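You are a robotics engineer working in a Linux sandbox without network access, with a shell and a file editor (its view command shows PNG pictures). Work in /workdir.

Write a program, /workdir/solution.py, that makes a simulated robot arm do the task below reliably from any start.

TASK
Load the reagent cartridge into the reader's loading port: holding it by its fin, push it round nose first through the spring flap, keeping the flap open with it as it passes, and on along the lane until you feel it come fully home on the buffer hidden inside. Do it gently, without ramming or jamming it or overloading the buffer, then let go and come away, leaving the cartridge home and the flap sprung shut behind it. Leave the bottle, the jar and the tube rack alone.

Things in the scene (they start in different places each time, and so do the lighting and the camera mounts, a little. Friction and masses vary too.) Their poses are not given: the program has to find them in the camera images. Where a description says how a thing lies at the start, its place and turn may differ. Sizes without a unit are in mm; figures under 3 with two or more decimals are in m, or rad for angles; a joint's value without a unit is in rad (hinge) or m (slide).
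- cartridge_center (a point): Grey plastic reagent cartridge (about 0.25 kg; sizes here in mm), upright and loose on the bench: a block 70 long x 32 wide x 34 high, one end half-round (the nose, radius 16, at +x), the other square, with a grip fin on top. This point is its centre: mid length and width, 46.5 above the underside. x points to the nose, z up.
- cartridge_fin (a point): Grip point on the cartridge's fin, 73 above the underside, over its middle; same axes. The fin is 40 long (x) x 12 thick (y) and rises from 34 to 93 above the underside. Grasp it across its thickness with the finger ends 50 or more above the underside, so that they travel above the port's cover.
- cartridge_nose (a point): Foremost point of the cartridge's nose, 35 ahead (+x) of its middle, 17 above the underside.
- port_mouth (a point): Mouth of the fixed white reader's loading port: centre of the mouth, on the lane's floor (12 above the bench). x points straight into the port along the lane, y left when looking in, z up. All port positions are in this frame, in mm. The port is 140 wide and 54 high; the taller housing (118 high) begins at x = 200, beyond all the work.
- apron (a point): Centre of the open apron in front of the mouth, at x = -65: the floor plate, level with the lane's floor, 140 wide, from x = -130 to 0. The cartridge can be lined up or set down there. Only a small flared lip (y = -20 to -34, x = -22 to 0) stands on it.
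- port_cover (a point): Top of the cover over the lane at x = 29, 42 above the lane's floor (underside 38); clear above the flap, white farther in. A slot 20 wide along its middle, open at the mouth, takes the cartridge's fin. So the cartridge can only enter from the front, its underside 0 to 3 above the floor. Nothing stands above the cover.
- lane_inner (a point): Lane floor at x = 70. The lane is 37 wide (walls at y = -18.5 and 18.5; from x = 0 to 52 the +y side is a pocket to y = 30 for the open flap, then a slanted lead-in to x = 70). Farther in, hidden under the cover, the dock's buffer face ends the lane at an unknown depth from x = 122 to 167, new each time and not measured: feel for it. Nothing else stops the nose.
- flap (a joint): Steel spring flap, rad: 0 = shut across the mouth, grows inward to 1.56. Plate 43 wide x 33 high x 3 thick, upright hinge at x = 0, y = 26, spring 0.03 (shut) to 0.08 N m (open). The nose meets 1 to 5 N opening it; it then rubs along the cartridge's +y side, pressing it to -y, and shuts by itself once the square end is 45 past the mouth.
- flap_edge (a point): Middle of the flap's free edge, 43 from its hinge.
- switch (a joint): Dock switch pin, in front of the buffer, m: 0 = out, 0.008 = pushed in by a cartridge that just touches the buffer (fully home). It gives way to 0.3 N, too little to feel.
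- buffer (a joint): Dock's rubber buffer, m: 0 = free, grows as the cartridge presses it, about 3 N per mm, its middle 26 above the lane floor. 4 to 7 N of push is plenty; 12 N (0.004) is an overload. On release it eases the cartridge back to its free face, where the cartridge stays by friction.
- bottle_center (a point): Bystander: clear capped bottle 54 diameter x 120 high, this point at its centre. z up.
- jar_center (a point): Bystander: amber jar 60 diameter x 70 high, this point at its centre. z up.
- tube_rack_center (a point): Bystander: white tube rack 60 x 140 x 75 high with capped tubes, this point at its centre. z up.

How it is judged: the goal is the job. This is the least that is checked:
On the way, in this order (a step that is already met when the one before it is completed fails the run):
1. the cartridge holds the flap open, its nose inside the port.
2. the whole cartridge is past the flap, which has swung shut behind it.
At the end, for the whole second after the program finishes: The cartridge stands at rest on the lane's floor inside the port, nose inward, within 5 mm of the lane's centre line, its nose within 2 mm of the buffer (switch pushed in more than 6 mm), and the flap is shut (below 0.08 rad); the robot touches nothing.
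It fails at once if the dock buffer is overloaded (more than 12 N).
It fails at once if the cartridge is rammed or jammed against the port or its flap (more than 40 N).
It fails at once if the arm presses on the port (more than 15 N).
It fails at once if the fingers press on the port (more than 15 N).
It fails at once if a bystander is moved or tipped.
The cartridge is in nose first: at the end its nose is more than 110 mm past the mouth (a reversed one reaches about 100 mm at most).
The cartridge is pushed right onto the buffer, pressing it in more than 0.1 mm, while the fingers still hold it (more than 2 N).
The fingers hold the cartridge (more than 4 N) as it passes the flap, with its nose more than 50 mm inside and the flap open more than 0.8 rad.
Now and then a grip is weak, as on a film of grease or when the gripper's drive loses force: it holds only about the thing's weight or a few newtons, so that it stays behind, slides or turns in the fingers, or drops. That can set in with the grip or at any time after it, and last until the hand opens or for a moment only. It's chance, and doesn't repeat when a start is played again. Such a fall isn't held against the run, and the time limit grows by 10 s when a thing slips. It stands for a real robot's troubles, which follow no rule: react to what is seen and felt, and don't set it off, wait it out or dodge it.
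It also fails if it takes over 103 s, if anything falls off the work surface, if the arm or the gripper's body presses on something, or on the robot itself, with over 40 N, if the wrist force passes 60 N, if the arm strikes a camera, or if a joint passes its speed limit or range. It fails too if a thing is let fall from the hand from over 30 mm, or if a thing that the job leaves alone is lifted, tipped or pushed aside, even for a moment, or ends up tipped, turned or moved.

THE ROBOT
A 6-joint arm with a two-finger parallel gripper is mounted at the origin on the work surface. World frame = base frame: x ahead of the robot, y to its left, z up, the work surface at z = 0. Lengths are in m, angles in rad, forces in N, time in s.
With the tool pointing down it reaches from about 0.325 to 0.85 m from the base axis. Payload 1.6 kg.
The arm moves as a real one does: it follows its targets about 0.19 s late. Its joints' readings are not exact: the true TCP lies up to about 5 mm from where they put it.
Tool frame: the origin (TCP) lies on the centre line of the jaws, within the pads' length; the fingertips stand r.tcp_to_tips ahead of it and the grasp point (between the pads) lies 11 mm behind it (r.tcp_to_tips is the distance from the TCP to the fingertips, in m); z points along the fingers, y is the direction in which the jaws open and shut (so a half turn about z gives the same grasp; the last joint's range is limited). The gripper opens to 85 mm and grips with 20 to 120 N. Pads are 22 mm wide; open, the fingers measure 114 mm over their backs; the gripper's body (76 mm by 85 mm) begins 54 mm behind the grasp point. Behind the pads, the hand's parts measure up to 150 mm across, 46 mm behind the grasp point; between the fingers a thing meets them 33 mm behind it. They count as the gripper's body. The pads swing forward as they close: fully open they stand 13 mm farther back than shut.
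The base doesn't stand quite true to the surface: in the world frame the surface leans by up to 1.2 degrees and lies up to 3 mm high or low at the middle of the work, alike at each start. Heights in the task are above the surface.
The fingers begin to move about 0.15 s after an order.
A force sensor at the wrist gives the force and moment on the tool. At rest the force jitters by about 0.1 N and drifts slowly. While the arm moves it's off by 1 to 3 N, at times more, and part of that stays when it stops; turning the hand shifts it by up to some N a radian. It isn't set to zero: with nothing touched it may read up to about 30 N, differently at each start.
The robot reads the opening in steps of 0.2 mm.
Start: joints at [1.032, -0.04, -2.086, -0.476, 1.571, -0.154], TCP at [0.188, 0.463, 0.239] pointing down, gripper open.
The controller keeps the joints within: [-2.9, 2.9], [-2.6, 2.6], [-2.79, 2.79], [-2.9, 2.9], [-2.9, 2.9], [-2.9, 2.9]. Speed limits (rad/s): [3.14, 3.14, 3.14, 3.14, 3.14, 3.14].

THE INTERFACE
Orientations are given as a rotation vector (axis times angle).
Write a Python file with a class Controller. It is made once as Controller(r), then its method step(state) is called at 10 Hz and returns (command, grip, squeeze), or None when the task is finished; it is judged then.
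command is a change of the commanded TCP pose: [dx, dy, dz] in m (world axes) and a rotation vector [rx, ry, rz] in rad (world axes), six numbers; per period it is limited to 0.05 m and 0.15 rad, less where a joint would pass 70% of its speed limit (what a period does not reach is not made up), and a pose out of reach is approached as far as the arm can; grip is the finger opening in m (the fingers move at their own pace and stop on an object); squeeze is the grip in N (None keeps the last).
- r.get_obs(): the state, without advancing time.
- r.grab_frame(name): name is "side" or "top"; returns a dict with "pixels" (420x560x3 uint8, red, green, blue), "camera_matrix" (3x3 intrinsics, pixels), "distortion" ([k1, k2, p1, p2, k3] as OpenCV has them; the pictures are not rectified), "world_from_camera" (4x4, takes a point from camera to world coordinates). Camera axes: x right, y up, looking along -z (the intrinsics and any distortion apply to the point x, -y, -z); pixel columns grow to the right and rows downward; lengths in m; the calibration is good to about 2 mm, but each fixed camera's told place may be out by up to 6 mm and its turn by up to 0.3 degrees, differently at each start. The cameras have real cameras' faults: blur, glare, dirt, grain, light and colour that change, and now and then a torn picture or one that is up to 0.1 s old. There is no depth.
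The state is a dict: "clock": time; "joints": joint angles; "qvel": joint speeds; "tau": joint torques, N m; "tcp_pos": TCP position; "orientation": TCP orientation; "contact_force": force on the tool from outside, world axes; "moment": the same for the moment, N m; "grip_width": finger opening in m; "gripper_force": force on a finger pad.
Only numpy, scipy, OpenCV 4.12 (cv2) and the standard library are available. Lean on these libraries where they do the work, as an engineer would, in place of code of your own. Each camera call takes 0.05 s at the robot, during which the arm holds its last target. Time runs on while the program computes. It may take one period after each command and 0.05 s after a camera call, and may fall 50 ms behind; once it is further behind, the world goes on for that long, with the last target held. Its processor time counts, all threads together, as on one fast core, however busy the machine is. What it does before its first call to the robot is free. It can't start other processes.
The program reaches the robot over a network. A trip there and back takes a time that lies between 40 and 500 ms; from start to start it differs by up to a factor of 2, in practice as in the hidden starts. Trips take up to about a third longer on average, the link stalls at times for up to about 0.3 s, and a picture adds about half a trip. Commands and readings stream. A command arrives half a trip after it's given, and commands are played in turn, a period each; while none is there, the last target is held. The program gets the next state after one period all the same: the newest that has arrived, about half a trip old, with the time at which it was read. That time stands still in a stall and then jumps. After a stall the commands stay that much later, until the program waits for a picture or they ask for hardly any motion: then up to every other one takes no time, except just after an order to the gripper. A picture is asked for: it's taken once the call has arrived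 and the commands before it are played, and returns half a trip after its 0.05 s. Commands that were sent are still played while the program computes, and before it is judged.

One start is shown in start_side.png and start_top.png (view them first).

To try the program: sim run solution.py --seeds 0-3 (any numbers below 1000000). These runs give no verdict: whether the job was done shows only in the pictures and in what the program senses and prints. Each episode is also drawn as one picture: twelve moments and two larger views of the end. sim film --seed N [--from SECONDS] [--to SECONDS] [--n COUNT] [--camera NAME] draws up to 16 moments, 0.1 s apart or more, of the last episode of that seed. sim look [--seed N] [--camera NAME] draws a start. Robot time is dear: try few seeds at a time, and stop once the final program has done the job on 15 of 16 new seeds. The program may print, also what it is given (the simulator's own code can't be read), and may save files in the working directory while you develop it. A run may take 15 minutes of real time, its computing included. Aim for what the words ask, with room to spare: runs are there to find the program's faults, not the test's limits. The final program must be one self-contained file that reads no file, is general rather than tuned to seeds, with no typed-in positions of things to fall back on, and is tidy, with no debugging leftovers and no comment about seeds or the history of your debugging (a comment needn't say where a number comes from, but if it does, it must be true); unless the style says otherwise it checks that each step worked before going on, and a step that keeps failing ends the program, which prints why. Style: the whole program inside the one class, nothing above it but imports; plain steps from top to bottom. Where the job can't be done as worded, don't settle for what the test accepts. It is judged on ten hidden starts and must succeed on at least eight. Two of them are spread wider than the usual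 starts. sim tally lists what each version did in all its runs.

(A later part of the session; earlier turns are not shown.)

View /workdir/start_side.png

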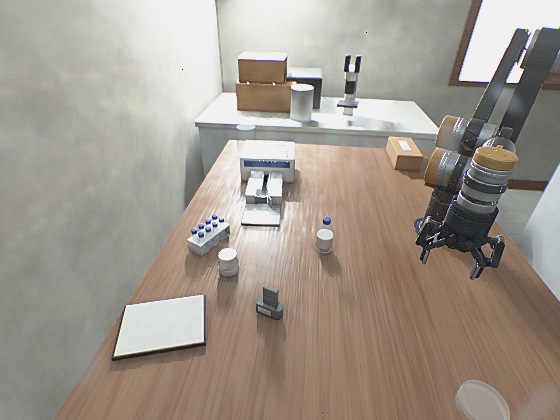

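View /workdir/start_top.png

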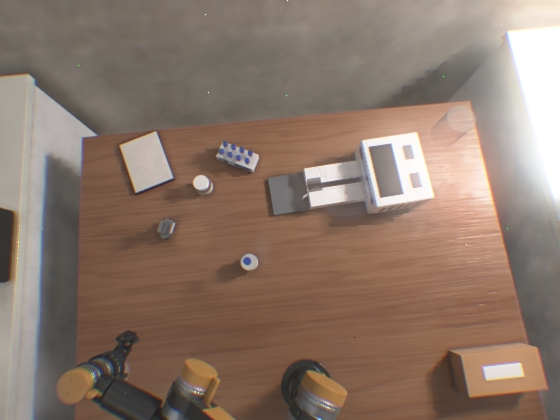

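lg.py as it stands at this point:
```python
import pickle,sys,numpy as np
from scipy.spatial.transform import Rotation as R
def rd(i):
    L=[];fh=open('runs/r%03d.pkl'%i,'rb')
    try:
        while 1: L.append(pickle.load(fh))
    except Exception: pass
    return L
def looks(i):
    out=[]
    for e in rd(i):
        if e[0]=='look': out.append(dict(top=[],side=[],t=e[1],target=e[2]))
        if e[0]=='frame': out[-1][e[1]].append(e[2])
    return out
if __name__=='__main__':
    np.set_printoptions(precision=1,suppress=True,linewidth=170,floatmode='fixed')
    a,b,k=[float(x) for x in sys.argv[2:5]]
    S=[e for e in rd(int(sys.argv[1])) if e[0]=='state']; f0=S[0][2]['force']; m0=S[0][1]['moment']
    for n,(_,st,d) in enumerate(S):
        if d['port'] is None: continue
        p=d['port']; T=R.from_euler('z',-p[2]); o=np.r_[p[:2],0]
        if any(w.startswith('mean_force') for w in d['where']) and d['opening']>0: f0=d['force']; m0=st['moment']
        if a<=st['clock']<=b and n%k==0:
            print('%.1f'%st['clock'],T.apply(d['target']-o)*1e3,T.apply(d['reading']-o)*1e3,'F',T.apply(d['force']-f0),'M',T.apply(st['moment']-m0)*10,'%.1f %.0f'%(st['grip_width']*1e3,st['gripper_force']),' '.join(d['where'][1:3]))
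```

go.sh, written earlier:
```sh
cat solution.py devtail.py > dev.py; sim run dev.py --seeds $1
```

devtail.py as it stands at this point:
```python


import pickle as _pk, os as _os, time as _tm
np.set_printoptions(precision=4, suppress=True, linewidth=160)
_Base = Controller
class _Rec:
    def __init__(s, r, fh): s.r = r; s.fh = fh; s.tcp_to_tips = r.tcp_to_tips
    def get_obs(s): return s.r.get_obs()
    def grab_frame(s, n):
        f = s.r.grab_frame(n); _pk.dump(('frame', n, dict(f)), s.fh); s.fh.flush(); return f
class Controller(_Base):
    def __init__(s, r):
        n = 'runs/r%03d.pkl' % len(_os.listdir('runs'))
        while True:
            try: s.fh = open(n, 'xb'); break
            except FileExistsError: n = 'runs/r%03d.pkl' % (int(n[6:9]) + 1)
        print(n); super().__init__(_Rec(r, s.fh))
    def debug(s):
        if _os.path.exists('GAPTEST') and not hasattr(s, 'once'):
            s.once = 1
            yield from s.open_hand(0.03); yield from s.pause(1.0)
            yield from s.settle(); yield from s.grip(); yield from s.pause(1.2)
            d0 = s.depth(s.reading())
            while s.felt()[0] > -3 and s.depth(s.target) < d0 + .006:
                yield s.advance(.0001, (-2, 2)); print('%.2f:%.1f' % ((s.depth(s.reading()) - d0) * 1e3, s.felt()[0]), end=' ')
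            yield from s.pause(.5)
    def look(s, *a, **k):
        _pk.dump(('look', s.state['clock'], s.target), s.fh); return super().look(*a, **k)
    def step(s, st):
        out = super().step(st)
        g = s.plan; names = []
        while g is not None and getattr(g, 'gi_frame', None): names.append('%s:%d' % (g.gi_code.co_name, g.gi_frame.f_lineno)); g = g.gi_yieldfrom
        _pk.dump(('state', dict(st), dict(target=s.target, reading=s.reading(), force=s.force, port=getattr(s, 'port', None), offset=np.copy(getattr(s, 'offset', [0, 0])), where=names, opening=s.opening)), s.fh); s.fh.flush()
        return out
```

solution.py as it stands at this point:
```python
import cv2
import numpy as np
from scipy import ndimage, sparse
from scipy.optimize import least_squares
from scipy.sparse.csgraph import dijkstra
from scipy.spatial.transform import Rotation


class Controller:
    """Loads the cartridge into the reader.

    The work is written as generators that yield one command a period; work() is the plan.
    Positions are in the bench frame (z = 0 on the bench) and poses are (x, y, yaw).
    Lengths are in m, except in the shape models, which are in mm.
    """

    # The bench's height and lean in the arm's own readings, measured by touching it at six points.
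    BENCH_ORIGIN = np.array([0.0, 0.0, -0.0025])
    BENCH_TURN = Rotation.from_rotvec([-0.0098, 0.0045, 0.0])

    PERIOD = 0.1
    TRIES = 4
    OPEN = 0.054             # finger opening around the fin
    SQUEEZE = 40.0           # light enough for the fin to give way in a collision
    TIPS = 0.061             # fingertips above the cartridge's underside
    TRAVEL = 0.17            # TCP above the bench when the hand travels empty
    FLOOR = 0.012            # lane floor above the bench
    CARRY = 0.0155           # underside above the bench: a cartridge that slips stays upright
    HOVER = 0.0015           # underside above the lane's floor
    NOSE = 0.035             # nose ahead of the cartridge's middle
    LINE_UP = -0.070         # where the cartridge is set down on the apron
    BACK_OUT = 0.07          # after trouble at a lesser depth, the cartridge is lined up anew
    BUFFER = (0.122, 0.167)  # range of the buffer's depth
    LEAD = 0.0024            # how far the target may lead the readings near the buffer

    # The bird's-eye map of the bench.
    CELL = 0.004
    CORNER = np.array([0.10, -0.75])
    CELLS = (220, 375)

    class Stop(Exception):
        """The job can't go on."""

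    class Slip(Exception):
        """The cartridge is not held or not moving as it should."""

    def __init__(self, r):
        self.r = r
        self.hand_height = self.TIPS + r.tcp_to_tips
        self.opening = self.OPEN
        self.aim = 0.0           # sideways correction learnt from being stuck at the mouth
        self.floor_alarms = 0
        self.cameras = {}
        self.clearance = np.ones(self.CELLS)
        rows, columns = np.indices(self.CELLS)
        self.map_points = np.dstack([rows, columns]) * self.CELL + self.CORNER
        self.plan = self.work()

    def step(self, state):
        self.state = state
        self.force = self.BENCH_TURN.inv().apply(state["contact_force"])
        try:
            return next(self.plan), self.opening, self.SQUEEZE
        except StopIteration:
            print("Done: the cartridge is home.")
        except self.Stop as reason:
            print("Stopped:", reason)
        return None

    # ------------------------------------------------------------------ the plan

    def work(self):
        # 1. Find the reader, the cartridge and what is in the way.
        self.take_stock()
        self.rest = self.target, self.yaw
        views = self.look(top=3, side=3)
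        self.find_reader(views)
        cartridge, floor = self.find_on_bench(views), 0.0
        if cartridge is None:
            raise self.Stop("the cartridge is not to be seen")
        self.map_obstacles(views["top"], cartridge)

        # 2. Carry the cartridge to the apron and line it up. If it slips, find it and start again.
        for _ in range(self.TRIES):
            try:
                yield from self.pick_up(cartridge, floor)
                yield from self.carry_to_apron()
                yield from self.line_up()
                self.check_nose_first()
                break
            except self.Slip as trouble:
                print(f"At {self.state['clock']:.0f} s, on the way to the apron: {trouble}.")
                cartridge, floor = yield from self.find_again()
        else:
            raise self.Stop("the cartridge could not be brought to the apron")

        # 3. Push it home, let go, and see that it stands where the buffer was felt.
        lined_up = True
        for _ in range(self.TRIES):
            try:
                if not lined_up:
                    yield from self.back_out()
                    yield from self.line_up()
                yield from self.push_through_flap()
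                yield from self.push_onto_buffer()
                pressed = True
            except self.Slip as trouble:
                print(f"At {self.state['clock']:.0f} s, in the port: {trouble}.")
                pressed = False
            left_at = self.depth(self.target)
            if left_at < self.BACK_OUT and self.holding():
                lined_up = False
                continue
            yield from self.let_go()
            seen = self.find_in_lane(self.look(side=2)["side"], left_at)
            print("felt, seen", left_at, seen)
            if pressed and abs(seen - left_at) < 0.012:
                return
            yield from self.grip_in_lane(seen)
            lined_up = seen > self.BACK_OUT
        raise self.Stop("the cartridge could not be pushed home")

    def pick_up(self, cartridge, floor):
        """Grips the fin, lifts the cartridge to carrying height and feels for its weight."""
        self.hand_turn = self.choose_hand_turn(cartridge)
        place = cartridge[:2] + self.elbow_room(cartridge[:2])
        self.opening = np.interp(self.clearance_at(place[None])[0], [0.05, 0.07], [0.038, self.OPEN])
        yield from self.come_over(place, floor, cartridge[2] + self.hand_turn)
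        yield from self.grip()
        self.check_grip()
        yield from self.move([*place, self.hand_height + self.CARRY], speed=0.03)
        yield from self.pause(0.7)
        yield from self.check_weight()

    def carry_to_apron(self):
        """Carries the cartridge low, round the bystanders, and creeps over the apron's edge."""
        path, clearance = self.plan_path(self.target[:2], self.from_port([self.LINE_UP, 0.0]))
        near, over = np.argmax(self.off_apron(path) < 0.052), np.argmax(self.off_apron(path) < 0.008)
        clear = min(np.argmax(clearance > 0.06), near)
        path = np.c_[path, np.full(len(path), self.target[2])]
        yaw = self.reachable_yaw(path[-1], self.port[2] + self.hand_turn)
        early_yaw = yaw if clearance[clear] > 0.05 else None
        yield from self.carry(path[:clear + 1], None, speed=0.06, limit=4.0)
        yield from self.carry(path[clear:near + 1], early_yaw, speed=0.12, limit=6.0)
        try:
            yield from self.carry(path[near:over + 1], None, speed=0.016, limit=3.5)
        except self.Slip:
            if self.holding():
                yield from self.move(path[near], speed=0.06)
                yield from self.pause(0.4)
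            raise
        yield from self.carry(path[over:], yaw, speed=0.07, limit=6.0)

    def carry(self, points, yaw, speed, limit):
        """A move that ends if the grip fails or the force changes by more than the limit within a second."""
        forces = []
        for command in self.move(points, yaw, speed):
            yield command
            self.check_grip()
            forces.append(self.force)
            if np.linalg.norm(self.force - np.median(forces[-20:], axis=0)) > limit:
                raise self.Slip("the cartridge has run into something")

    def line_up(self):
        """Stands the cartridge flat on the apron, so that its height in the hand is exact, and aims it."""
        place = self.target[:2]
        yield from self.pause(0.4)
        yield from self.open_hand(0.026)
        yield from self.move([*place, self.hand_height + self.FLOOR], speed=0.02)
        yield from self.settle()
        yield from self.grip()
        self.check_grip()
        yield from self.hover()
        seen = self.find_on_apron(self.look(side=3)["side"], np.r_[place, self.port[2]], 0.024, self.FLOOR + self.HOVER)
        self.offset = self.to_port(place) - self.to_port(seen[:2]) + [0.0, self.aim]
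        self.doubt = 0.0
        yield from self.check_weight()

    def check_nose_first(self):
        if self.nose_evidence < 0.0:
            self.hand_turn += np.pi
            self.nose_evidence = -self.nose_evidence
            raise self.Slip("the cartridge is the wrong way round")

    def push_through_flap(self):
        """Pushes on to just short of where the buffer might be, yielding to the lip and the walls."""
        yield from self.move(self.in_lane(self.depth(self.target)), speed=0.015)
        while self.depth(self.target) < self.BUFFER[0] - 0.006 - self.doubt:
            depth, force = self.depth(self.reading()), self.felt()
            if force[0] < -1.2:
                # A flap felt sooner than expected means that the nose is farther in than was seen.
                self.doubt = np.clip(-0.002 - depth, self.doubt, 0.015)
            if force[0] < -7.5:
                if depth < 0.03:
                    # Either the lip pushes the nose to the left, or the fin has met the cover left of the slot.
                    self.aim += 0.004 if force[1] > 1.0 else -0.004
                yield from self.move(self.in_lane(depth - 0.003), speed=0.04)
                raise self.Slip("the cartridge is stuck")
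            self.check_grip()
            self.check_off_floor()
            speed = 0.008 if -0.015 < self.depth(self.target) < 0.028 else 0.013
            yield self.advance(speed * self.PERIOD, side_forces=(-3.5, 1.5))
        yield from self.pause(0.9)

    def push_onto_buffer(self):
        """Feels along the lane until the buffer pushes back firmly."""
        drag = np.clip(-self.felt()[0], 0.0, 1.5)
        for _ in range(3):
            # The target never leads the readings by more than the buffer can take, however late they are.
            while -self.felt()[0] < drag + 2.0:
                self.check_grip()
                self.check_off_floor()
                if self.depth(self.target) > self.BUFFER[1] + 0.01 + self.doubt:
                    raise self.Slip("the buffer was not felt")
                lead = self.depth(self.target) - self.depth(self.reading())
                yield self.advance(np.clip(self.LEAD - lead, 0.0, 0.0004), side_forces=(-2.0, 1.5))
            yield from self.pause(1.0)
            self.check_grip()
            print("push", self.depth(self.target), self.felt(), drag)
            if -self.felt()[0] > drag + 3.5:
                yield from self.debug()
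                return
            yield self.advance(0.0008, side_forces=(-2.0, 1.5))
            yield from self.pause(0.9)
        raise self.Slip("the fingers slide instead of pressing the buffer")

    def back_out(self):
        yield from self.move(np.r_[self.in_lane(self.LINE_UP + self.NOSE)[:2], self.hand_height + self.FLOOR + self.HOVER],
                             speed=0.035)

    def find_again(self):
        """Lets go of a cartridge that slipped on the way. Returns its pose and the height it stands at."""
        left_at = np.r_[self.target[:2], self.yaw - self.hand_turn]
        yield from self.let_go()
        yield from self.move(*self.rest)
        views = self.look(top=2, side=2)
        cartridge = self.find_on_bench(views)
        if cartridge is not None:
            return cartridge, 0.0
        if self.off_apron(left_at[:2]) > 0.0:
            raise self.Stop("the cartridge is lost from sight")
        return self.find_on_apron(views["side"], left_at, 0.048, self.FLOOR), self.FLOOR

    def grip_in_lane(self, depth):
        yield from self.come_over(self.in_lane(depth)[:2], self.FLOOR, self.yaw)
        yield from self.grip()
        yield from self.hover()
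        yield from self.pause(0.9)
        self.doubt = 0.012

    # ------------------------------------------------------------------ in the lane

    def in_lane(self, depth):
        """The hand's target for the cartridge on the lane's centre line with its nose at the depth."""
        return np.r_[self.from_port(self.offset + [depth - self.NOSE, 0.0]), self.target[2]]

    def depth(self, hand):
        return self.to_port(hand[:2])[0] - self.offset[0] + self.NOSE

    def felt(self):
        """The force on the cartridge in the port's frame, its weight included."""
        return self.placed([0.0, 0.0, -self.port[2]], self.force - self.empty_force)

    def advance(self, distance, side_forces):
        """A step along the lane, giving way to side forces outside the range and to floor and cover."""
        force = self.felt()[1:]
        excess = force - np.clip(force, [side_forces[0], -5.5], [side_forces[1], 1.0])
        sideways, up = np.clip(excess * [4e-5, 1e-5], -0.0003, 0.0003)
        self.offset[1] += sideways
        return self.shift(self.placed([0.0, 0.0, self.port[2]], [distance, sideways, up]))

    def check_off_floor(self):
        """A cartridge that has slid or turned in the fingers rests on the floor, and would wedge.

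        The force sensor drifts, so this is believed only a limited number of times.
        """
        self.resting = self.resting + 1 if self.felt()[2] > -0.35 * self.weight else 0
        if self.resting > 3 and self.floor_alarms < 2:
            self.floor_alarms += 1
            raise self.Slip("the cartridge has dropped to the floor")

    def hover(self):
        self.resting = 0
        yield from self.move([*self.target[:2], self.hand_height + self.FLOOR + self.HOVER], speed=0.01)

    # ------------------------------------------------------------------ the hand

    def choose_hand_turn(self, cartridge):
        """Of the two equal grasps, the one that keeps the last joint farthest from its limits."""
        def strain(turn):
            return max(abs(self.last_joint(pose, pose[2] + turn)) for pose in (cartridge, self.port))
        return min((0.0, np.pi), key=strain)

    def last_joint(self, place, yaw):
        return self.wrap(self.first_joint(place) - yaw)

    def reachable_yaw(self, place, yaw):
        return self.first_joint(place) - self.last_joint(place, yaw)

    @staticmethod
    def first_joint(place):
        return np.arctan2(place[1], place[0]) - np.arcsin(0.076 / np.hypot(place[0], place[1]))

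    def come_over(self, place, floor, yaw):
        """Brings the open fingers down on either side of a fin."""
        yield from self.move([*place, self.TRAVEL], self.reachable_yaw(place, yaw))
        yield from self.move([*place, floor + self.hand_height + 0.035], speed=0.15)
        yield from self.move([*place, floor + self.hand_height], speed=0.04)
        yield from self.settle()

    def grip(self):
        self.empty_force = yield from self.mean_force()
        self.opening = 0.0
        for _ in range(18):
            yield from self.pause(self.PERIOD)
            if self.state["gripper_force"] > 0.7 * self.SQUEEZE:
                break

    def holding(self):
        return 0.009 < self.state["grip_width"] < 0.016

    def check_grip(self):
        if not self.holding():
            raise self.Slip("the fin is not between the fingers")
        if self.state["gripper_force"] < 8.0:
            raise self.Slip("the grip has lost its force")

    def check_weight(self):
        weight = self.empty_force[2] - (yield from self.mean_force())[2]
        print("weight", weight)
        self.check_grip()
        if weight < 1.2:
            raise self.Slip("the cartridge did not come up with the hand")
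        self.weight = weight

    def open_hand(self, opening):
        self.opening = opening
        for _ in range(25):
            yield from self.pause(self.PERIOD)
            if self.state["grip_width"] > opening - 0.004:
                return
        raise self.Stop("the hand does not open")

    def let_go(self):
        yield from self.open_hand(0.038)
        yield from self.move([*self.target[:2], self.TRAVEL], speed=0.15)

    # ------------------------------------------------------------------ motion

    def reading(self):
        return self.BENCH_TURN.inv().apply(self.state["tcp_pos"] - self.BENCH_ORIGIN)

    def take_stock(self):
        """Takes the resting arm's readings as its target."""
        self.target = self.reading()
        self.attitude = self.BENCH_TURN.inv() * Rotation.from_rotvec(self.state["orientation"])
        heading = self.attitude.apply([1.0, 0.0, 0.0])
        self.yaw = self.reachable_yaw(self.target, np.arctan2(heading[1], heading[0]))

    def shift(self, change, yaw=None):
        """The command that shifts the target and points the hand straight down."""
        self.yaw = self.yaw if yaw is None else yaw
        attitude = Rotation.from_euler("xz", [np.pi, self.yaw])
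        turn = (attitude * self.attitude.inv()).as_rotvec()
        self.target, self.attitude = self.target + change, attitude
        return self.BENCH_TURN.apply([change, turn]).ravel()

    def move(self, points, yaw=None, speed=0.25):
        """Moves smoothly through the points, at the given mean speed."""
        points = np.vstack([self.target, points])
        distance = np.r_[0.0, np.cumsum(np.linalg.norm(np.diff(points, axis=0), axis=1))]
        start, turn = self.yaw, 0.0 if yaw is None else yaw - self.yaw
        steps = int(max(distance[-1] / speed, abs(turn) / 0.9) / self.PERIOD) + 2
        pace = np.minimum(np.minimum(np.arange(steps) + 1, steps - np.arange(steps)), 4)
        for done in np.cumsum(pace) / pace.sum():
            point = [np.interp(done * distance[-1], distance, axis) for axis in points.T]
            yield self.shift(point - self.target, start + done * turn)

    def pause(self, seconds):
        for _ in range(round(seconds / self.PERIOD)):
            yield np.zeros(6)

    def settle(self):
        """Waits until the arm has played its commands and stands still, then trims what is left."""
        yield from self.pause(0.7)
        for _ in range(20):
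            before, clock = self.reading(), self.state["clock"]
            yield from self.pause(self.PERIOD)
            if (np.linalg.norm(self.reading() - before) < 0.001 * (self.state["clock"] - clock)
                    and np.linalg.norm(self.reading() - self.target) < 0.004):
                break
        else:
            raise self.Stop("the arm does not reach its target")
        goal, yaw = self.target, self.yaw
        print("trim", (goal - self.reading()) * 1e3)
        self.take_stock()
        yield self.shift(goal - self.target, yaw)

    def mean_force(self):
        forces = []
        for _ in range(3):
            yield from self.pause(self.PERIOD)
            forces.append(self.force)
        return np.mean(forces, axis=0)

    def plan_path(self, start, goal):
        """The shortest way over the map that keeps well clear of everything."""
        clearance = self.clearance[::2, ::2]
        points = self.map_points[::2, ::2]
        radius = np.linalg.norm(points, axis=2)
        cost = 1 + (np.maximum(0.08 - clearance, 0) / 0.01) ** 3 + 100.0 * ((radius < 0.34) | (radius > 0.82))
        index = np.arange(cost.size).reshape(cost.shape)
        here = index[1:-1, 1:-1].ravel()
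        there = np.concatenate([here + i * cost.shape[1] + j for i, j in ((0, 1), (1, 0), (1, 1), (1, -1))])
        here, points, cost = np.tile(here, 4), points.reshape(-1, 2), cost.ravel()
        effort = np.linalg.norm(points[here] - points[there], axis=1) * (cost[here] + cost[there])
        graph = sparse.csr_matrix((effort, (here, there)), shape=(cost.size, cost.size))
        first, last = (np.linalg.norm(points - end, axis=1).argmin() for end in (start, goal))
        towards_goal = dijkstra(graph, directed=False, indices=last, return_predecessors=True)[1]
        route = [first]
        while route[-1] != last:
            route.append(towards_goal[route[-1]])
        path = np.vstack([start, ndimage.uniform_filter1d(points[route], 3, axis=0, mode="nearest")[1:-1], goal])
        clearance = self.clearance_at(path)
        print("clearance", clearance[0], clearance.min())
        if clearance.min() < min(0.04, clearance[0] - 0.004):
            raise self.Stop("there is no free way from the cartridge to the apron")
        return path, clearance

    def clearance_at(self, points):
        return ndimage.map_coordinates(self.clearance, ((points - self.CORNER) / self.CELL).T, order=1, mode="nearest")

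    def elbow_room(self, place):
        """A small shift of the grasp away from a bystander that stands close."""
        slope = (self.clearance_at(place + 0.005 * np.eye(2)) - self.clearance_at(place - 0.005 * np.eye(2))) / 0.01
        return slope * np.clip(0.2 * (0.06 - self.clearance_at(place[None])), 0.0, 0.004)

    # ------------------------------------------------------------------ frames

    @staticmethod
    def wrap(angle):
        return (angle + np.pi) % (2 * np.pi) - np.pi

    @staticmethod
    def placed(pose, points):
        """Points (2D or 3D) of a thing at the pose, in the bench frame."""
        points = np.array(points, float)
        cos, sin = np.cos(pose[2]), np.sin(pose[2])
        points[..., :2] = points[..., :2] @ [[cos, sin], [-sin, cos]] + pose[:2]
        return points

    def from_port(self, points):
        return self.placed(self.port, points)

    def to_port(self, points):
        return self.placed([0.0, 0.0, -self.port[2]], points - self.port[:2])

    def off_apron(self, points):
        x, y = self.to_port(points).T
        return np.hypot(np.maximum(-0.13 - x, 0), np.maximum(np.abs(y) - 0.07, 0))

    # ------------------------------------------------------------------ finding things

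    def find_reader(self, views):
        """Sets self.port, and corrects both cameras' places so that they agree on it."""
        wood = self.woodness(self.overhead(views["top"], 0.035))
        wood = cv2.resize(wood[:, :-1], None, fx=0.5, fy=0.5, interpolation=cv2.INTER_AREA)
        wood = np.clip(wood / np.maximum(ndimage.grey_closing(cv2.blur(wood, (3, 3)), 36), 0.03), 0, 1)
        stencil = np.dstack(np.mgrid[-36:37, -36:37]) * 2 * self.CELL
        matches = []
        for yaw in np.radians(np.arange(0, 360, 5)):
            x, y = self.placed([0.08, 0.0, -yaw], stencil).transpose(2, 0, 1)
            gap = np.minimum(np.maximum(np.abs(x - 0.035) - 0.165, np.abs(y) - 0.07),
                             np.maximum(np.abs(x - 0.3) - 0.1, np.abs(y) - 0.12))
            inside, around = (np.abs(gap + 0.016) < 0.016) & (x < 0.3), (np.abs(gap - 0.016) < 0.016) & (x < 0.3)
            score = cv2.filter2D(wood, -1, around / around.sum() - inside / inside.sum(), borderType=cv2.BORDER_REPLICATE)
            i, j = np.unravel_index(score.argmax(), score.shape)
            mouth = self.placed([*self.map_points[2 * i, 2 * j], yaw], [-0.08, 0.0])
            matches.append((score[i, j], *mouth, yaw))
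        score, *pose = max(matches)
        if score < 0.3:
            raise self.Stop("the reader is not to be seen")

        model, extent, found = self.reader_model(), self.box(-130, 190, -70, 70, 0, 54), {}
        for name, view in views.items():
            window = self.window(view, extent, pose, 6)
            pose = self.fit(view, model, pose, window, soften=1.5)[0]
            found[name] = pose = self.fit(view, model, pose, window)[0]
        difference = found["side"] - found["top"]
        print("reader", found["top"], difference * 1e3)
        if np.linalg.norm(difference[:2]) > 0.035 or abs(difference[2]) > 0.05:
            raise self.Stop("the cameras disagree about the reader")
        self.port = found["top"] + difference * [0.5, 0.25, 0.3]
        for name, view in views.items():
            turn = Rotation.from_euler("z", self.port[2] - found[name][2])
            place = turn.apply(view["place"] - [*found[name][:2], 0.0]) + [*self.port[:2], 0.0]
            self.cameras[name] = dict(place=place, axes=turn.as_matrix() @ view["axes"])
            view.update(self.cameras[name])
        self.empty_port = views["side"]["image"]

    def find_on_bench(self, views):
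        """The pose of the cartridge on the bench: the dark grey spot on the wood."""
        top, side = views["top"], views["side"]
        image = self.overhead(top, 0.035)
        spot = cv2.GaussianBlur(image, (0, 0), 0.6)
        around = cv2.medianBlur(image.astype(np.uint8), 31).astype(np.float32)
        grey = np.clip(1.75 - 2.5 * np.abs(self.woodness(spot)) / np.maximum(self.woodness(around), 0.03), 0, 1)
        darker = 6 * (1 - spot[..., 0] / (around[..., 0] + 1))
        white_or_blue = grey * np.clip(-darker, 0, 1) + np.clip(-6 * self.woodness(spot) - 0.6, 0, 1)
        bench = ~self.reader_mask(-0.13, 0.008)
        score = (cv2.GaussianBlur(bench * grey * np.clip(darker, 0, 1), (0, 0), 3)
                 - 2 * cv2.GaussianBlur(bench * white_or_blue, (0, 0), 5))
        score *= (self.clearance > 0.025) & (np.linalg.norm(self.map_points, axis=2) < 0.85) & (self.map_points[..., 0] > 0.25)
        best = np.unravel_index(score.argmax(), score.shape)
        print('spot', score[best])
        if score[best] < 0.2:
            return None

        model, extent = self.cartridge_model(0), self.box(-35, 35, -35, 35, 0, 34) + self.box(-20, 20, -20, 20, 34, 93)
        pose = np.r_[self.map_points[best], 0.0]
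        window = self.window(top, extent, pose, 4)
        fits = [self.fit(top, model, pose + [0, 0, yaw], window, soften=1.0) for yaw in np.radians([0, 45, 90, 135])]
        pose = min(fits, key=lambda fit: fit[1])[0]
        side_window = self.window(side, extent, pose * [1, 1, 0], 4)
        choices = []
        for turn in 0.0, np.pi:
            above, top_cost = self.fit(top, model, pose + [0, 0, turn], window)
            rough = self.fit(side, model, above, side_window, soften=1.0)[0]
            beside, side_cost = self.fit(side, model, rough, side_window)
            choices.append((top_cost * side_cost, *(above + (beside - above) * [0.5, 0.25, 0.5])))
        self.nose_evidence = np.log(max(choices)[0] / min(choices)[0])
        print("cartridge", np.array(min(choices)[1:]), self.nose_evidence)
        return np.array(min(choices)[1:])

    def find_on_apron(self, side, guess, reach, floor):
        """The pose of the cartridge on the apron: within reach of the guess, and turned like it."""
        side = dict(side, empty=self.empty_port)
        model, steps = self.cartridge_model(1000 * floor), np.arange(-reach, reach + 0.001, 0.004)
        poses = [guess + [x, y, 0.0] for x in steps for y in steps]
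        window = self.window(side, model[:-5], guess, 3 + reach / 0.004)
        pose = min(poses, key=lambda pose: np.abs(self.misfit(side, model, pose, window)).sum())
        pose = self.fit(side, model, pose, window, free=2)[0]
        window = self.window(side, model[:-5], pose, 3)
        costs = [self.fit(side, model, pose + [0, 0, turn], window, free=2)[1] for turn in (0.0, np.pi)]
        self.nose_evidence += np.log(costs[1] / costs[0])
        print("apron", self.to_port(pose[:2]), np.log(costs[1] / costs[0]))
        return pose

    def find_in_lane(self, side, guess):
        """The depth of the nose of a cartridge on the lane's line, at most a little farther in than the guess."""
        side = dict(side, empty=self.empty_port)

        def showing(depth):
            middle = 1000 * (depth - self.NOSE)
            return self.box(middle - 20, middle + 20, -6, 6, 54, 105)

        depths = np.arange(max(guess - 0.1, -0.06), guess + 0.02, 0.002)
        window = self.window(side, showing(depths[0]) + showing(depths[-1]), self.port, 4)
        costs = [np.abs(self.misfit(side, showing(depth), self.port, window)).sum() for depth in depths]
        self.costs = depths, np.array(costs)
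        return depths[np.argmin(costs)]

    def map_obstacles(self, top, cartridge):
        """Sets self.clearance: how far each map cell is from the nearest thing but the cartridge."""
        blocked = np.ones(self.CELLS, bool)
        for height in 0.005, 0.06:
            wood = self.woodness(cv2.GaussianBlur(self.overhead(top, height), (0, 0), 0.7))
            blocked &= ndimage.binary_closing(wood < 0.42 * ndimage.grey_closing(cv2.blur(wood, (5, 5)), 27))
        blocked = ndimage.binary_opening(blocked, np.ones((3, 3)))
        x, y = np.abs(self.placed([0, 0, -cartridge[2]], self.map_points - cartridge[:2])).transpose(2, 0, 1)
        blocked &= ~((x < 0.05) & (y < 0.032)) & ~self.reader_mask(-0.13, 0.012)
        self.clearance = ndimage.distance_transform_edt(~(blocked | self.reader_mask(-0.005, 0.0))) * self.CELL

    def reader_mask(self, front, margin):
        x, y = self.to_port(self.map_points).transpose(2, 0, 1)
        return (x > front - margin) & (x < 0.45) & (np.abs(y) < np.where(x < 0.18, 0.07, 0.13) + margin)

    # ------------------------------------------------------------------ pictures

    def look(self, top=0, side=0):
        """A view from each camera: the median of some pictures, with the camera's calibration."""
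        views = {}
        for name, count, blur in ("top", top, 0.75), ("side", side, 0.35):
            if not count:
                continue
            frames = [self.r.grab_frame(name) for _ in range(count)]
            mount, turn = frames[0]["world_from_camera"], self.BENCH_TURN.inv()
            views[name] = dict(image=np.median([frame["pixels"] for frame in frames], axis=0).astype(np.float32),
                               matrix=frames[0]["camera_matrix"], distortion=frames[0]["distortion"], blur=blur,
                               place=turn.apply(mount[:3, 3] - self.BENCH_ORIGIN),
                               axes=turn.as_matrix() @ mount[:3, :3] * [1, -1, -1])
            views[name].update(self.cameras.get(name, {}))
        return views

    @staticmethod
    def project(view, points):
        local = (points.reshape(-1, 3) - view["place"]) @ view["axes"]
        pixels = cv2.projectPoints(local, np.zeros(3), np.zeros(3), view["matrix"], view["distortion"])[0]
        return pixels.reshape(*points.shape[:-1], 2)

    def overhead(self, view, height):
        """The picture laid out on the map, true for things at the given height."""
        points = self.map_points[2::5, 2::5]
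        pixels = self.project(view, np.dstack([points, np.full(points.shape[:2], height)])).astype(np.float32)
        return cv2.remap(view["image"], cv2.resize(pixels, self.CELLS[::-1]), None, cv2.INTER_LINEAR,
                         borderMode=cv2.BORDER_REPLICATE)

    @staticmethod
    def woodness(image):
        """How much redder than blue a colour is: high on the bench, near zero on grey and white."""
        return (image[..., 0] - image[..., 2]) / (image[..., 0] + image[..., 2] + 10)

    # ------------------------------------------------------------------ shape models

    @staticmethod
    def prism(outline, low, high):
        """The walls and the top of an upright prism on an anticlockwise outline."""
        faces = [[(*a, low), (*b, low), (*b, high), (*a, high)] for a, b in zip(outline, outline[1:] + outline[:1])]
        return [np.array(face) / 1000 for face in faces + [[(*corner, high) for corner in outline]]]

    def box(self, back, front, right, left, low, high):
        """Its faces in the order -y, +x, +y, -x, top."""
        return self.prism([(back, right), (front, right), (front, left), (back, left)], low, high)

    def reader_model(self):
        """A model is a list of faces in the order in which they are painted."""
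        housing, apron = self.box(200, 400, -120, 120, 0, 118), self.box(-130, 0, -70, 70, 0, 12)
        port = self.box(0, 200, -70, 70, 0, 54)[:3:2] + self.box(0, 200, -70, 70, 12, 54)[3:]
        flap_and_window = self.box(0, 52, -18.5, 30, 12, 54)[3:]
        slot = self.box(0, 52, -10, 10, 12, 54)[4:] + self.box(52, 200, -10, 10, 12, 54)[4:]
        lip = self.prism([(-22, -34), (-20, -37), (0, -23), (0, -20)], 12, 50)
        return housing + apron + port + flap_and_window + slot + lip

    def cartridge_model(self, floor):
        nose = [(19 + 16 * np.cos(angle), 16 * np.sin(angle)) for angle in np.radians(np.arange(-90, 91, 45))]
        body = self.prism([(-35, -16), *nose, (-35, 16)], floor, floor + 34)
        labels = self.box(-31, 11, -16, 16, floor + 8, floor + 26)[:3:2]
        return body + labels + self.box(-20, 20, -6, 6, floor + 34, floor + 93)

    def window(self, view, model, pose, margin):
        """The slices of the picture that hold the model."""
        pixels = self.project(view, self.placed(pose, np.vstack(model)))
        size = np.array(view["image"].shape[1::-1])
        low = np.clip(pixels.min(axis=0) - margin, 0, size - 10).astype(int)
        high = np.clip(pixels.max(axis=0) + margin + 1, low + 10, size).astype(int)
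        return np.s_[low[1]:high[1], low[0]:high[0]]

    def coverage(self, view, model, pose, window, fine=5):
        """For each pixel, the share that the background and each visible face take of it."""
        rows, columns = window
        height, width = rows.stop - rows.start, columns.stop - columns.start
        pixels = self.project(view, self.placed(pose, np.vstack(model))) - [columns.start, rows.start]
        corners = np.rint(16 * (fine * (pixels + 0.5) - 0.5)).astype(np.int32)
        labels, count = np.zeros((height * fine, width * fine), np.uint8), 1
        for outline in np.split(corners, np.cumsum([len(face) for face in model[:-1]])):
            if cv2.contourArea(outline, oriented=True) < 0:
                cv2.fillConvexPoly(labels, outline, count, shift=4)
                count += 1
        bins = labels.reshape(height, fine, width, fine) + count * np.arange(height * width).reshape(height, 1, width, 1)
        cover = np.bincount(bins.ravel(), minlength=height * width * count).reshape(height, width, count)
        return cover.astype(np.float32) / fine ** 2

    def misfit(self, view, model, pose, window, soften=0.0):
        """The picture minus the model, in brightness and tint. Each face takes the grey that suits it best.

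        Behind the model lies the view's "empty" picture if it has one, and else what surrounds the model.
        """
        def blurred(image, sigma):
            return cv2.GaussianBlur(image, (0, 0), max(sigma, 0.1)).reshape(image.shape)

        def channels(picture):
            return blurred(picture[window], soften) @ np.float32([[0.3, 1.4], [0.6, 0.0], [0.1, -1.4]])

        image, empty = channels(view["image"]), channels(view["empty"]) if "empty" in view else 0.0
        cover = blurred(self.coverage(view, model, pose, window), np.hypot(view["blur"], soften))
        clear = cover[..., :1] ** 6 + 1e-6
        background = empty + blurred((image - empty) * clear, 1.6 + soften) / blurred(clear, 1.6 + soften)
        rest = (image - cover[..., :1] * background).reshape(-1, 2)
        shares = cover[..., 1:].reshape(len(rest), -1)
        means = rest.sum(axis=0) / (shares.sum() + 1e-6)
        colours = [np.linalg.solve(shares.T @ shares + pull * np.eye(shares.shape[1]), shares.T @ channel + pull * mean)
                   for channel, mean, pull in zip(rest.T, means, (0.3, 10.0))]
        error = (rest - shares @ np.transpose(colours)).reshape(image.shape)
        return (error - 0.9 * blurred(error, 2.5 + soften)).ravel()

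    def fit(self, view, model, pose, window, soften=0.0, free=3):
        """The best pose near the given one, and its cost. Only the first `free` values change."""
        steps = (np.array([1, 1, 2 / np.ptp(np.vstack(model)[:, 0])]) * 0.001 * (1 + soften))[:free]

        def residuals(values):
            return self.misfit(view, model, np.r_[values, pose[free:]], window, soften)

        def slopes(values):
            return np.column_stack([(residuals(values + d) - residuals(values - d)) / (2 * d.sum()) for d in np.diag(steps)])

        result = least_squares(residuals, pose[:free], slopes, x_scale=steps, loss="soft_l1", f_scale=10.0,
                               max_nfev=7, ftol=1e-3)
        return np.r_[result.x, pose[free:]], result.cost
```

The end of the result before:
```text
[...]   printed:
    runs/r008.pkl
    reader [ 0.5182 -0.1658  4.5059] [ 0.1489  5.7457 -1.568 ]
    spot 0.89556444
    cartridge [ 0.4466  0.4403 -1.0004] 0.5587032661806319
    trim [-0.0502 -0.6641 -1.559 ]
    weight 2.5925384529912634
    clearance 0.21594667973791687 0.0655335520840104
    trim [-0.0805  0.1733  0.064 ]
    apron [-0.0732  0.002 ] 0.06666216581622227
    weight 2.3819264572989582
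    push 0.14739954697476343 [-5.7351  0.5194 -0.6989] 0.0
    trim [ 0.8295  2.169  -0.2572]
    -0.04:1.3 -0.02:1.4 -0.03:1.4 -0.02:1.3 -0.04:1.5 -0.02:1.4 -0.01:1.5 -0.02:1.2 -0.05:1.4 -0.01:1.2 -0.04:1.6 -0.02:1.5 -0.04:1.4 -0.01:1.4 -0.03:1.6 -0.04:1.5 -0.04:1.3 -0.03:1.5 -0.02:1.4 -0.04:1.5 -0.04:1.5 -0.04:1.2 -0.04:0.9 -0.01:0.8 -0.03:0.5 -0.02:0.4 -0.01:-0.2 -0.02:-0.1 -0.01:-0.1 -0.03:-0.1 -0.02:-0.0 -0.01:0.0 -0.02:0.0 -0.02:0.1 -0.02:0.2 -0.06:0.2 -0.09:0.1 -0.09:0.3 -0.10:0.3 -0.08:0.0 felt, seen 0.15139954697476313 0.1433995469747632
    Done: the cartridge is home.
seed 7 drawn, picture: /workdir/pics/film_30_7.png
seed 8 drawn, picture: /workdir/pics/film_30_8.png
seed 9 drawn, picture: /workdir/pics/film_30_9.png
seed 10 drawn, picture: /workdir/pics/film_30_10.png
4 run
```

```bash
cd /workdir; cat > t9.py <<'E'
from lg import *
for i in eval(sys.argv[1]):
    S=[e for e in rd(i) if e[0]=='state']; D=[];F=[];Y=[]
    for _,st,d in S:
        if d['port'] is None: continue
        p=d['port']; T=R.from_euler('z',-p[2]); o=np.r_[p[:2],0]; w=' '.join(d['where'])
        if 'mean_force' in w and d['opening']>0: f0=d['force']
        if 'push_' in w and 'debug' not in w: D.append(T.apply(d['reading']-o)[0]-d['offset'][0]+.035); F.append(T.apply(d['force']-f0)); Y.append(d['offset'][1])
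    D=np.array(D)*1e3;F=np.array(F)
    if not len(D): continue
    m=(D>90)&(F[:,1]>-.8); k=D<D.max()-3
    print(i,'contact %.1f release %.1f'%(D[np.argmax(F[:,0]<-1)],D[np.argmax(m)]),'Fx min %.1f Fy %.1f..%.1f Fz %.1f..%.1f'%(F[k,0].min(),F[k,1].min(),F[k,1].max(),F[k,2].min(),F[k,2].max()),'dy %.1f'%((Y[-1]-Y[0])*1e3),'peak %.1f'%F[:,0].min(), 'off',np.round(d['offset']*1e3,1))
E
python3 t9.py "range(1,12)"
```

```text
1 contact -1.7 release 112.1 Fx min -2.6 Fy -2.2..0.8 Fz -3.5..-2.5 dy 0.0 peak -5.8 off [ 2.2 -2.3]
2 contact -1.8 release 111.5 Fx min -3.2 Fy -3.0..0.4 Fz -3.7..-2.7 dy 0.0 peak -6.4 off [-7.  -9.6]
3 contact -1.3 release 112.5 Fx min -2.9 Fy -2.6..0.6 Fz -2.8..-2.0 dy 0.0 peak -6.2 off [ 3.7 -3.5]
4 contact -1.4 release 112.0 Fx min -2.7 Fy -3.2..0.2 Fz -3.7..-2.9 dy 0.0 peak -5.3 off [-2.6 -2.5]
5 contact -0.8 release 109.9 Fx min -2.5 Fy -2.5..0.8 Fz -3.5..-2.5 dy 0.0 peak -5.8 off [ 0.7 -2. ]
6 contact 0.7 release 114.2 Fx min -2.6 Fy -2.4..0.4 Fz -3.1..-2.3 dy 0.0 peak -5.8 off [-1.  -3.1]
7 contact -30.0 release 123.8 Fx min -17.1 Fy -2.9..1.9 Fz -9.0..2.5 dy -0.3 peak -17.1 off [ 2.2 -2. ]
8 contact -1.2 release 112.6 Fx min -2.7 Fy -2.8..0.5 Fz -2.9..-1.7 dy 0.0 peak -5.8 off [ 3.2 -2. ]
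9 contact -1.4 release 111.4 Fx min -2.6 Fy -2.6..0.5 Fz -2.8..-1.9 dy 0.0 peak -5.6 off [-13.5  -1.8]
10 contact -0.5 release 113.3 Fx min -2.9 Fy -2.7..0.5 Fz -3.1..-2.1 dy 0.0 peak -5.8 off [-2.3 -4. ]
11 contact -0.8 release 111.4 Fx min -2.8 Fy -2.7..0.4 Fz -3.6..-2.7 dy 0.0 peak -6.2 off [-0.1 -9. ]
```

```bash
cd /workdir; python3 - <<'E'
exec(open('ed.py').read())
import re
between("    def work(self):","    def carry(self",'''    def work(self):
        # 1. Find the reader, the cartridge and what is in the way.
        self.take_readings_as_target()
        self.rest = self.target, self.yaw
        for _ in range(self.TRIES):
            views = self.look(top=3, side=3)
            cartridge = self.find_on_bench(views) if self.find_reader(views) else None
            if cartridge is not None:
                break
        else:
            raise self.Stop("the reader or the cartridge is not to be seen")
        self.map_obstacles(views["top"], cartridge)

        # 2. Carry the cartridge to the apron and line it up. If it slips, find it and start again.
        floor = 0.0
        for _ in range(self.TRIES):
            try:
                path = self.plan_path(cartridge[:2], self.from_port([self.LINE_UP, 0.0]))
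                yield from self.pick_up(cartridge, floor)
                yield from self.carry_to_apron(path)
                yield from self.line_up()
                self.check_nose_first()
                break
            except self.Slip as trouble:
                print(f"At {self.state['clock']:.0f} s, on the way to the apron: {trouble}.")
                cartridge, floor = yield from self.find_again()
        else:
            raise self.Stop("the cartridge could not be brought to the apron")

        # 3. Push it home, let go, and see that it stands where the buffer was felt.
        #    After trouble it is gripped anew: on the apron if it is near the mouth, else where it stands.
        seen, deepest, presses = None, 0.0, 0
        for attempt in range(self.TRIES):
            pressed = False
            try:
                if seen is not None:
                    yield from self.grip_in_lane(seen)
                if attempt and self.depth(self.target) < self.BACK_OUT:
                    yield from self.move(self.in_lane(self.LINE_UP + self.NOSE), speed=0.035)
                    yield from self.line_up()
                yield from self.push_through_flap()
                yield from self.push_onto_buffer()
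                pressed, presses = True, presses + 1
            except self.Slip as trouble:
                print(f"At {self.state['clock']:.0f} s, in the port: {trouble}.")
            depth, held, seen = self.depth(self.target), self.holding(), None
            deepest = max(deepest, depth)
            if held and depth < self.BACK_OUT:
                continue
            yield from self.let_go()
            seen = self.find_in_lane(self.look(side=2)["side"], depth - (0.035 if held else 0.1), deepest + 0.01)
            if pressed and (abs(seen - depth) < 0.012 or presses > 1):
                print(f"Done: the cartridge is home, its nose {1000 * depth:.0f} mm inside.")
                return
        yield from self.let_go()
        raise self.Stop("the cartridge could not be pushed home")

    def pick_up(self, cartridge, floor):
        """Grips the fin, lifts the cartridge to carrying height and feels for its weight."""
        self.hand_turn = self.choose_hand_turn(cartridge)
        place = cartridge[:2] + self.elbow_room(cartridge[:2])
        self.opening = np.interp(self.clearance_at(place[None])[0], [0.05, 0.07], [self.NARROW, self.WIDE])
        yield from self.come_over(place, floor, cartridge[2] + self.hand_turn)
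        yield from self.grip()
        yield from self.move([*place, self.hand_height + self.CARRY], speed=0.03)
        yield from self.pause(0.8)
        yield from self.check_weight()

    def carry_to_apron(self, path):
        """Carries the cartridge low, turning it where there is room, and creeps over the apron's edge."""
        clearance, off_apron = self.clearance_at(path), self.off_apron(path)
        near, over = np.argmax(off_apron < 0.052), np.argmax(off_apron < 0.008)
        clear = min(np.argmax(clearance > 0.06), near)
        path = np.c_[path, np.full(len(path), self.target[2])]
        path[0] = self.target
        yaw = self.reachable_yaw(path[-1], self.port[2] + self.hand_turn)
        yield from self.carry(path[:clear + 1], None, speed=0.06, limit=4.0)
        yield from self.carry(path[clear:near + 1], yaw if clearance[clear] > 0.05 else None, speed=0.12, limit=6.0)
        try:
            yield from self.carry(path[near:over + 1], None, speed=0.016, limit=3.5)
        except self.Slip:
            if self.holding():
                yield from self.move(path[near], speed=0.06)
                yield from self.pause(0.4)
            raise
        yield from self.carry(path[over:], yaw, speed=0.07, limit=6.0)

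''')
rep('"""A move that ends if the grip fails or the force changes by more than the limit within a second."""','"""A move that ends if the grip fails or the force suddenly changes by more than the limit."""')
rep('''        except StopIteration:
            print("Done: the cartridge is home.")
        except self.Stop as reason:
            print("Stopped:", reason)
        return None
''','''        except self.Stop as reason:
            print(f"Stopped: {reason}.")
            return None
        except StopIteration:
            return None
''')
between("    def back_out(","    def find_again(","")
rep('''        yield from self.grip()
        self.check_grip()
        yield from self.hover()''','''        yield from self.grip()
        yield from self.hover()''')
rep('''            if self.state["gripper_force"] > 0.7 * self.SQUEEZE:
                break
''','''            if self.state["gripper_force"] > 0.7 * self.SQUEEZE:
                break
        self.check_grip()
''')
rep("                yield from self.debug()\n","")
s=re.sub(r"\n *print\((\"(trim|weight|push|apron|cartridge|reader|clearance)\"|'spot').*","",s)
rep("        self.costs = depths, np.array(costs)\n","")
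rep('''    def take_stock(self):
        """Takes the resting arm's readings as its target."""
''','''    def take_readings_as_target(self):
''')
between("    def settle(","    def mean_force(",'''    def settle(self):
        """Waits until the arm has played its commands and stands still."""
        yield from self.pause(0.7)
        for _ in range(30):
            before, clock = self.reading(), self.state["clock"]
            yield from self.pause(self.PERIOD)
            still = np.linalg.norm(self.reading() - before) < 0.001 * (self.state["clock"] - clock)
            if still and np.linalg.norm(self.reading() - self.target) < 0.004:
                break
        else:
            raise self.Stop("the arm does not reach its target")
        if not self.trimmed:
            # The very first readings lie a little off the arm's real target; this takes that error out.
            goal, yaw, self.trimmed = self.target, self.yaw, True
            self.take_readings_as_target()
            yield self.shift(goal - self.target, yaw)
            yield from self.pause(0.3)

''')
rep("        self.floor_alarms = 0\n","        self.floor_alarms = 0\n        self.trimmed = False\n")
rep("        self.opening = self.OPEN\n","        self.opening = self.WIDE\n")
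rep("    OPEN = 0.054             # finger opening around the fin\n","    WIDE = 0.054             # finger opening around the fin\n    NARROW = 0.040           # the same, beside a bystander and over the port\n")
rep("self.open_hand(0.038)","self.open_hand(self.NARROW)")
rep("    BENCH_TURN = Rotation.from_rotvec([-0.0098, 0.0045, 0.0])\n","    BENCH_TURN = Rotation.from_rotvec([-0.0098, 0.0045, 0.0])\n    # How far the cameras see the hand from where its readings put it, on average.\n    HAND_BIAS = np.array([0.0035, 0.0, 0.0])\n")
rep('apply(self.state["tcp_pos"] - self.BENCH_ORIGIN)','apply(self.state["tcp_pos"] - self.BENCH_ORIGIN) + self.HAND_BIAS')
rep('''        def strain(turn):
            return max(abs(self.last_joint(pose, pose[2] + turn)) for pose in (cartridge, self.port))
''','''        home = np.r_[self.from_port([self.BUFFER[0], 0.0]), self.port[2]]

        def strain(turn):
            return max(abs(self.last_joint(pose, pose[2] + turn)) for pose in (cartridge, self.port, home))

''')
rep('''    def first_joint(place):
''','''    def first_joint(place):
        """The base joint's angle; the hand hangs 76 mm to the left of the arm's plane."""
''')
rep('''    def reachable_yaw(self, place, yaw):
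''','''    def reachable_yaw(self, place, yaw):
        """The yaw, give or take full turns, that lies within the last joint's range."""
''')
rep("        return path, clearance\n","        return path\n")
rep('''"""Sets self.port, and corrects both cameras' places so that they agree on it."""''','''"""Sets self.port and shifts both cameras so that they agree on it. Returns whether it was found."""''')
rep('            raise self.Stop("the reader is not to be seen")','            return False')
rep('            raise self.Stop("the cameras disagree about the reader")','            return False')
rep('        self.empty_port = views["side"]["image"]\n','        self.empty_port = views["side"]["image"]\n        return True\n')
rep("if score[best] < 0.2:","if score[best] < 0.28:")
between("    def find_in_lane(","    def map_obstacles(",'''    def find_in_lane(self, side, least, most):
        """The depth of the nose of a cartridge on the lane's line, from what the cover leaves in sight."""
        side = dict(side, empty=self.empty_port)

        def showing(depth):
            middle = 1000 * (depth - self.NOSE)
            body = self.box(middle - 35, min(middle + 30, 0), -16, 16, 12, 46) if middle < 35 else []
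            return body + self.box(middle - 20, middle + 20, -6, 6, 46, 105)

        depths = np.arange(max(least, -0.06), most, 0.002)
        window = self.window(side, showing(depths[0]) + showing(depths[-1]), self.port, 4)
        return min(depths, key=lambda depth: np.abs(self.misfit(side, showing(depth), self.port, window)).sum())

''')
save()
d=open('devtail.py').read()
i=d.index("    def debug"); j=d.index("    def look")
d=d[:i]+'''    def find_on_apron(s, *a):
        p = super().find_on_apron(*a); print('apron', s.to_port(p[:2]), 'evidence %.2f' % s.nose_evidence)
        if s.sc == 'left' : p[:2] -= s.placed([0, 0, s.port[2]], [0, .0065])
        if s.sc == 'right': p[:2] += s.placed([0, 0, s.port[2]], [0, .0065])
        return p
    def find_in_lane(s, v, a, b):
        p = super().find_in_lane(v, a, b); print('lane: hand %.4f seen %.4f' % (s.depth(s.target), p)); return p
    def find_on_bench(s, v):
        p = super().find_on_bench(v); print('bench', p, getattr(s, 'nose_evidence', None))
        if s.sc == 'flip' and p is not None and not s.fired: s.fired = 1; p[2] += np.pi; s.nose_evidence = .01
        return p
    def push_onto_buffer(s):
        yield from super().push_onto_buffer()
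        print('push', s.felt())
        if s.sc == 'gap':
            yield from s.open_hand(0.03); yield from s.pause(1.5)
            d = s.depth(s.target)
            yield from s.move(s.in_lane(d - .006), speed=.01); yield from s.pause(1); yield from s.move(s.in_lane(d - .002), speed=.004); yield from s.pause(2)
            yield from s.grip(); yield from s.pause(1.0)
            d0 = s.depth(s.reading())
            while s.felt()[0] > -3 and s.depth(s.target) < d0 + .006:
                yield s.advance(.0001, (-2, 2)); print('%.2f:%.1f' % ((s.depth(s.reading()) - d0) * 1e3, s.felt()[0]), end=' ')
    def inject(s, st, w):
        """pretend slips: the fingers are opened a hair while the readings say they hold"""
        if not s.fired and s.sc and ':' in s.sc:
            kind, cond = s.sc.split(':')
            depth = s.depth(s.target) if hasattr(s, 'offset') else -1
            port = s.to_port(s.target[:2]) if hasattr(s, 'port') else None
            if eval(cond): s.fired = 1; s.active = kind; s.n = 0; s.p0 = s.target.copy(); print('INJECT', s.sc, st['clock'])
        if s.active:
            s.n += 1
            if s.opening > 0 or (s.active == 'moment' and s.n > 4) or (s.active == 'grease' and np.linalg.norm(s.target - s.p0) > s.far): s.mask = 9 * (s.active == 'moment'); s.active = None
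        s.mask -= 1
        if s.active in ('moment', 'grease') or s.mask > 0: st = dict(st, gripper_force=40., grip_width=.0115)
        return st
'''+d[j:]
d=d.replace("print(n); super","s.sc = None; s.fired = 0; s.active = None; s.mask = 0; s.w = ''; s.far = .031\n        if _os.path.exists('SC'):\n            L = open('SC').read().split('\\n'); s.sc = L[1 + int(n[6:9]) - int(L[0])]\n        print(n, s.sc); super")
d=d.replace("        out = super().step(st)\n","        out = super().step(s.inject(st, s.w))\n        if out and s.active: out = (out[0], .0135, out[2])\n")
d=d.replace("        _pk.dump(('state'","        s.w = ' '.join(names)\n        _pk.dump(('state'")
open('devtail.py','w').write(d)
E
cat > sc.sh <<'E'
seeds=$1; shift; ls runs | wc -l > SC; for a in "$@"; do echo "$a" >> SC; done; sh go.sh $seeds | grep -v drawn; rm SC
E
sh sc.sh 11-14 gap "grease:'pick_up' in w and 'come_over' not in w and 'grip' not in w" "moment:'carry' in w and s.off_apron(s.target[:2])<.075" "grease:depth>0.012"
```

```text
seed 11: stopped at 0.00 s: the program stopped with an error, or used up its computing time (0.0 s)
  peaks (forces smoothed over 0.04 s; joint_speed as a share of its limit): {'wrist_N': 0.0, 'joint_speed': 0.0}
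  printed:
    Traceback (most recent call last):
      File "/workdir/dev.py", line 760, in step
        out = super().step(s.inject(st, s.w))
                           ~~~~~~~~^^^^^^^^^
      File "/workdir/dev.py", line 747, in inject
        kind, cond = s.sc.split(':')
        ^^^^^^^^^^
    ValueError: too many values to unpack (expected 2)
    runs/r014.pkl moment:'carry' in w and s.off_apron(s.target[:2])<.075
seed 12: ran (61.58 s, 0.86 s of it while the program computed)
  peaks (forces smoothed over 0.04 s; joint_speed as a share of its limit): {'wrist_N': 6.35, 'joint_speed': 0.35}
  printed:
    runs/r012.pkl gap
    bench [0.507  0.283  2.9556] 0.3225750265394362
    apron [-0.0705  0.0014] evidence 0.44
    push [-5.3361 -0.4052 -1.4837]
    -0.03:-0.2 -0.02:-0.0 -0.02:-0.0 -0.01:-0.1 -0.02:-0.2 -0.01:-0.0 -0.01:-0.3 0.01:-0.3 0.06:-0.7 0.04:-0.9 -0.00:-0.4 0.02:-0.5 0.02:-0.5 0.02:-0.6 0.12:-2.2 0.33:-2.2 0.58:-2.8 0.78:-3.5 lane: hand 0.1395 seen 0.1345
    Done: the cartridge is home, its nose 139 mm inside.
seed 13: ran (68.78 s, 1.04 s of it while the program computed)
  peaks (forces smoothed over 0.04 s; joint_speed as a share of its limit): {'wrist_N': 6.1, 'joint_speed': 0.22}
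  printed:
    runs/r013.pkl grease:'pick_up' in w and 'come_over' not in w and 'grip' not in w
    bench [0.5976 0.2514 5.4524] 0.4515018605932611
    INJECT grease:'pick_up' in w and 'come_over' not in w and 'grip' not in w 12.575
    At 14 s, on the way to the apron: the cartridge did not come up with the hand.
    bench [0.5988 0.2532 5.4225] 0.44562683540895126
    apron [-0.0715  0.0012] evidence 0.69
    push [-5.6367  0.2331 -2.0374]
    lane: hand 0.1274 seen 0.1264
    Done: the cartridge is home, its nose 127 mm inside.
seed 14: ran (76.15 s, 1.18 s of it while the program computed)
  peaks (forces smoothed over 0.04 s; joint_speed as a share of its limit): {'wrist_N': 5.32, 'joint_speed': 0.31}
  printed:
    runs/r015.pkl grease:depth>0.012
    bench [0.5503 0.2651 0.9437] 0.3434688344348295
    apron [-0.0742  0.0011] evidence 0.49
    INJECT grease:depth>0.012 33.5417
    At 35 s, in the port: the cartridge has dropped to the floor.
    apron [-0.0559  0.0012] evidence 0.62
    push [-5.4244  0.3047 -0.405 ]
    lane: hand 0.1514 seen 0.1484
    Done: the cartridge is home, its nose 151 mm inside.
4 run
```

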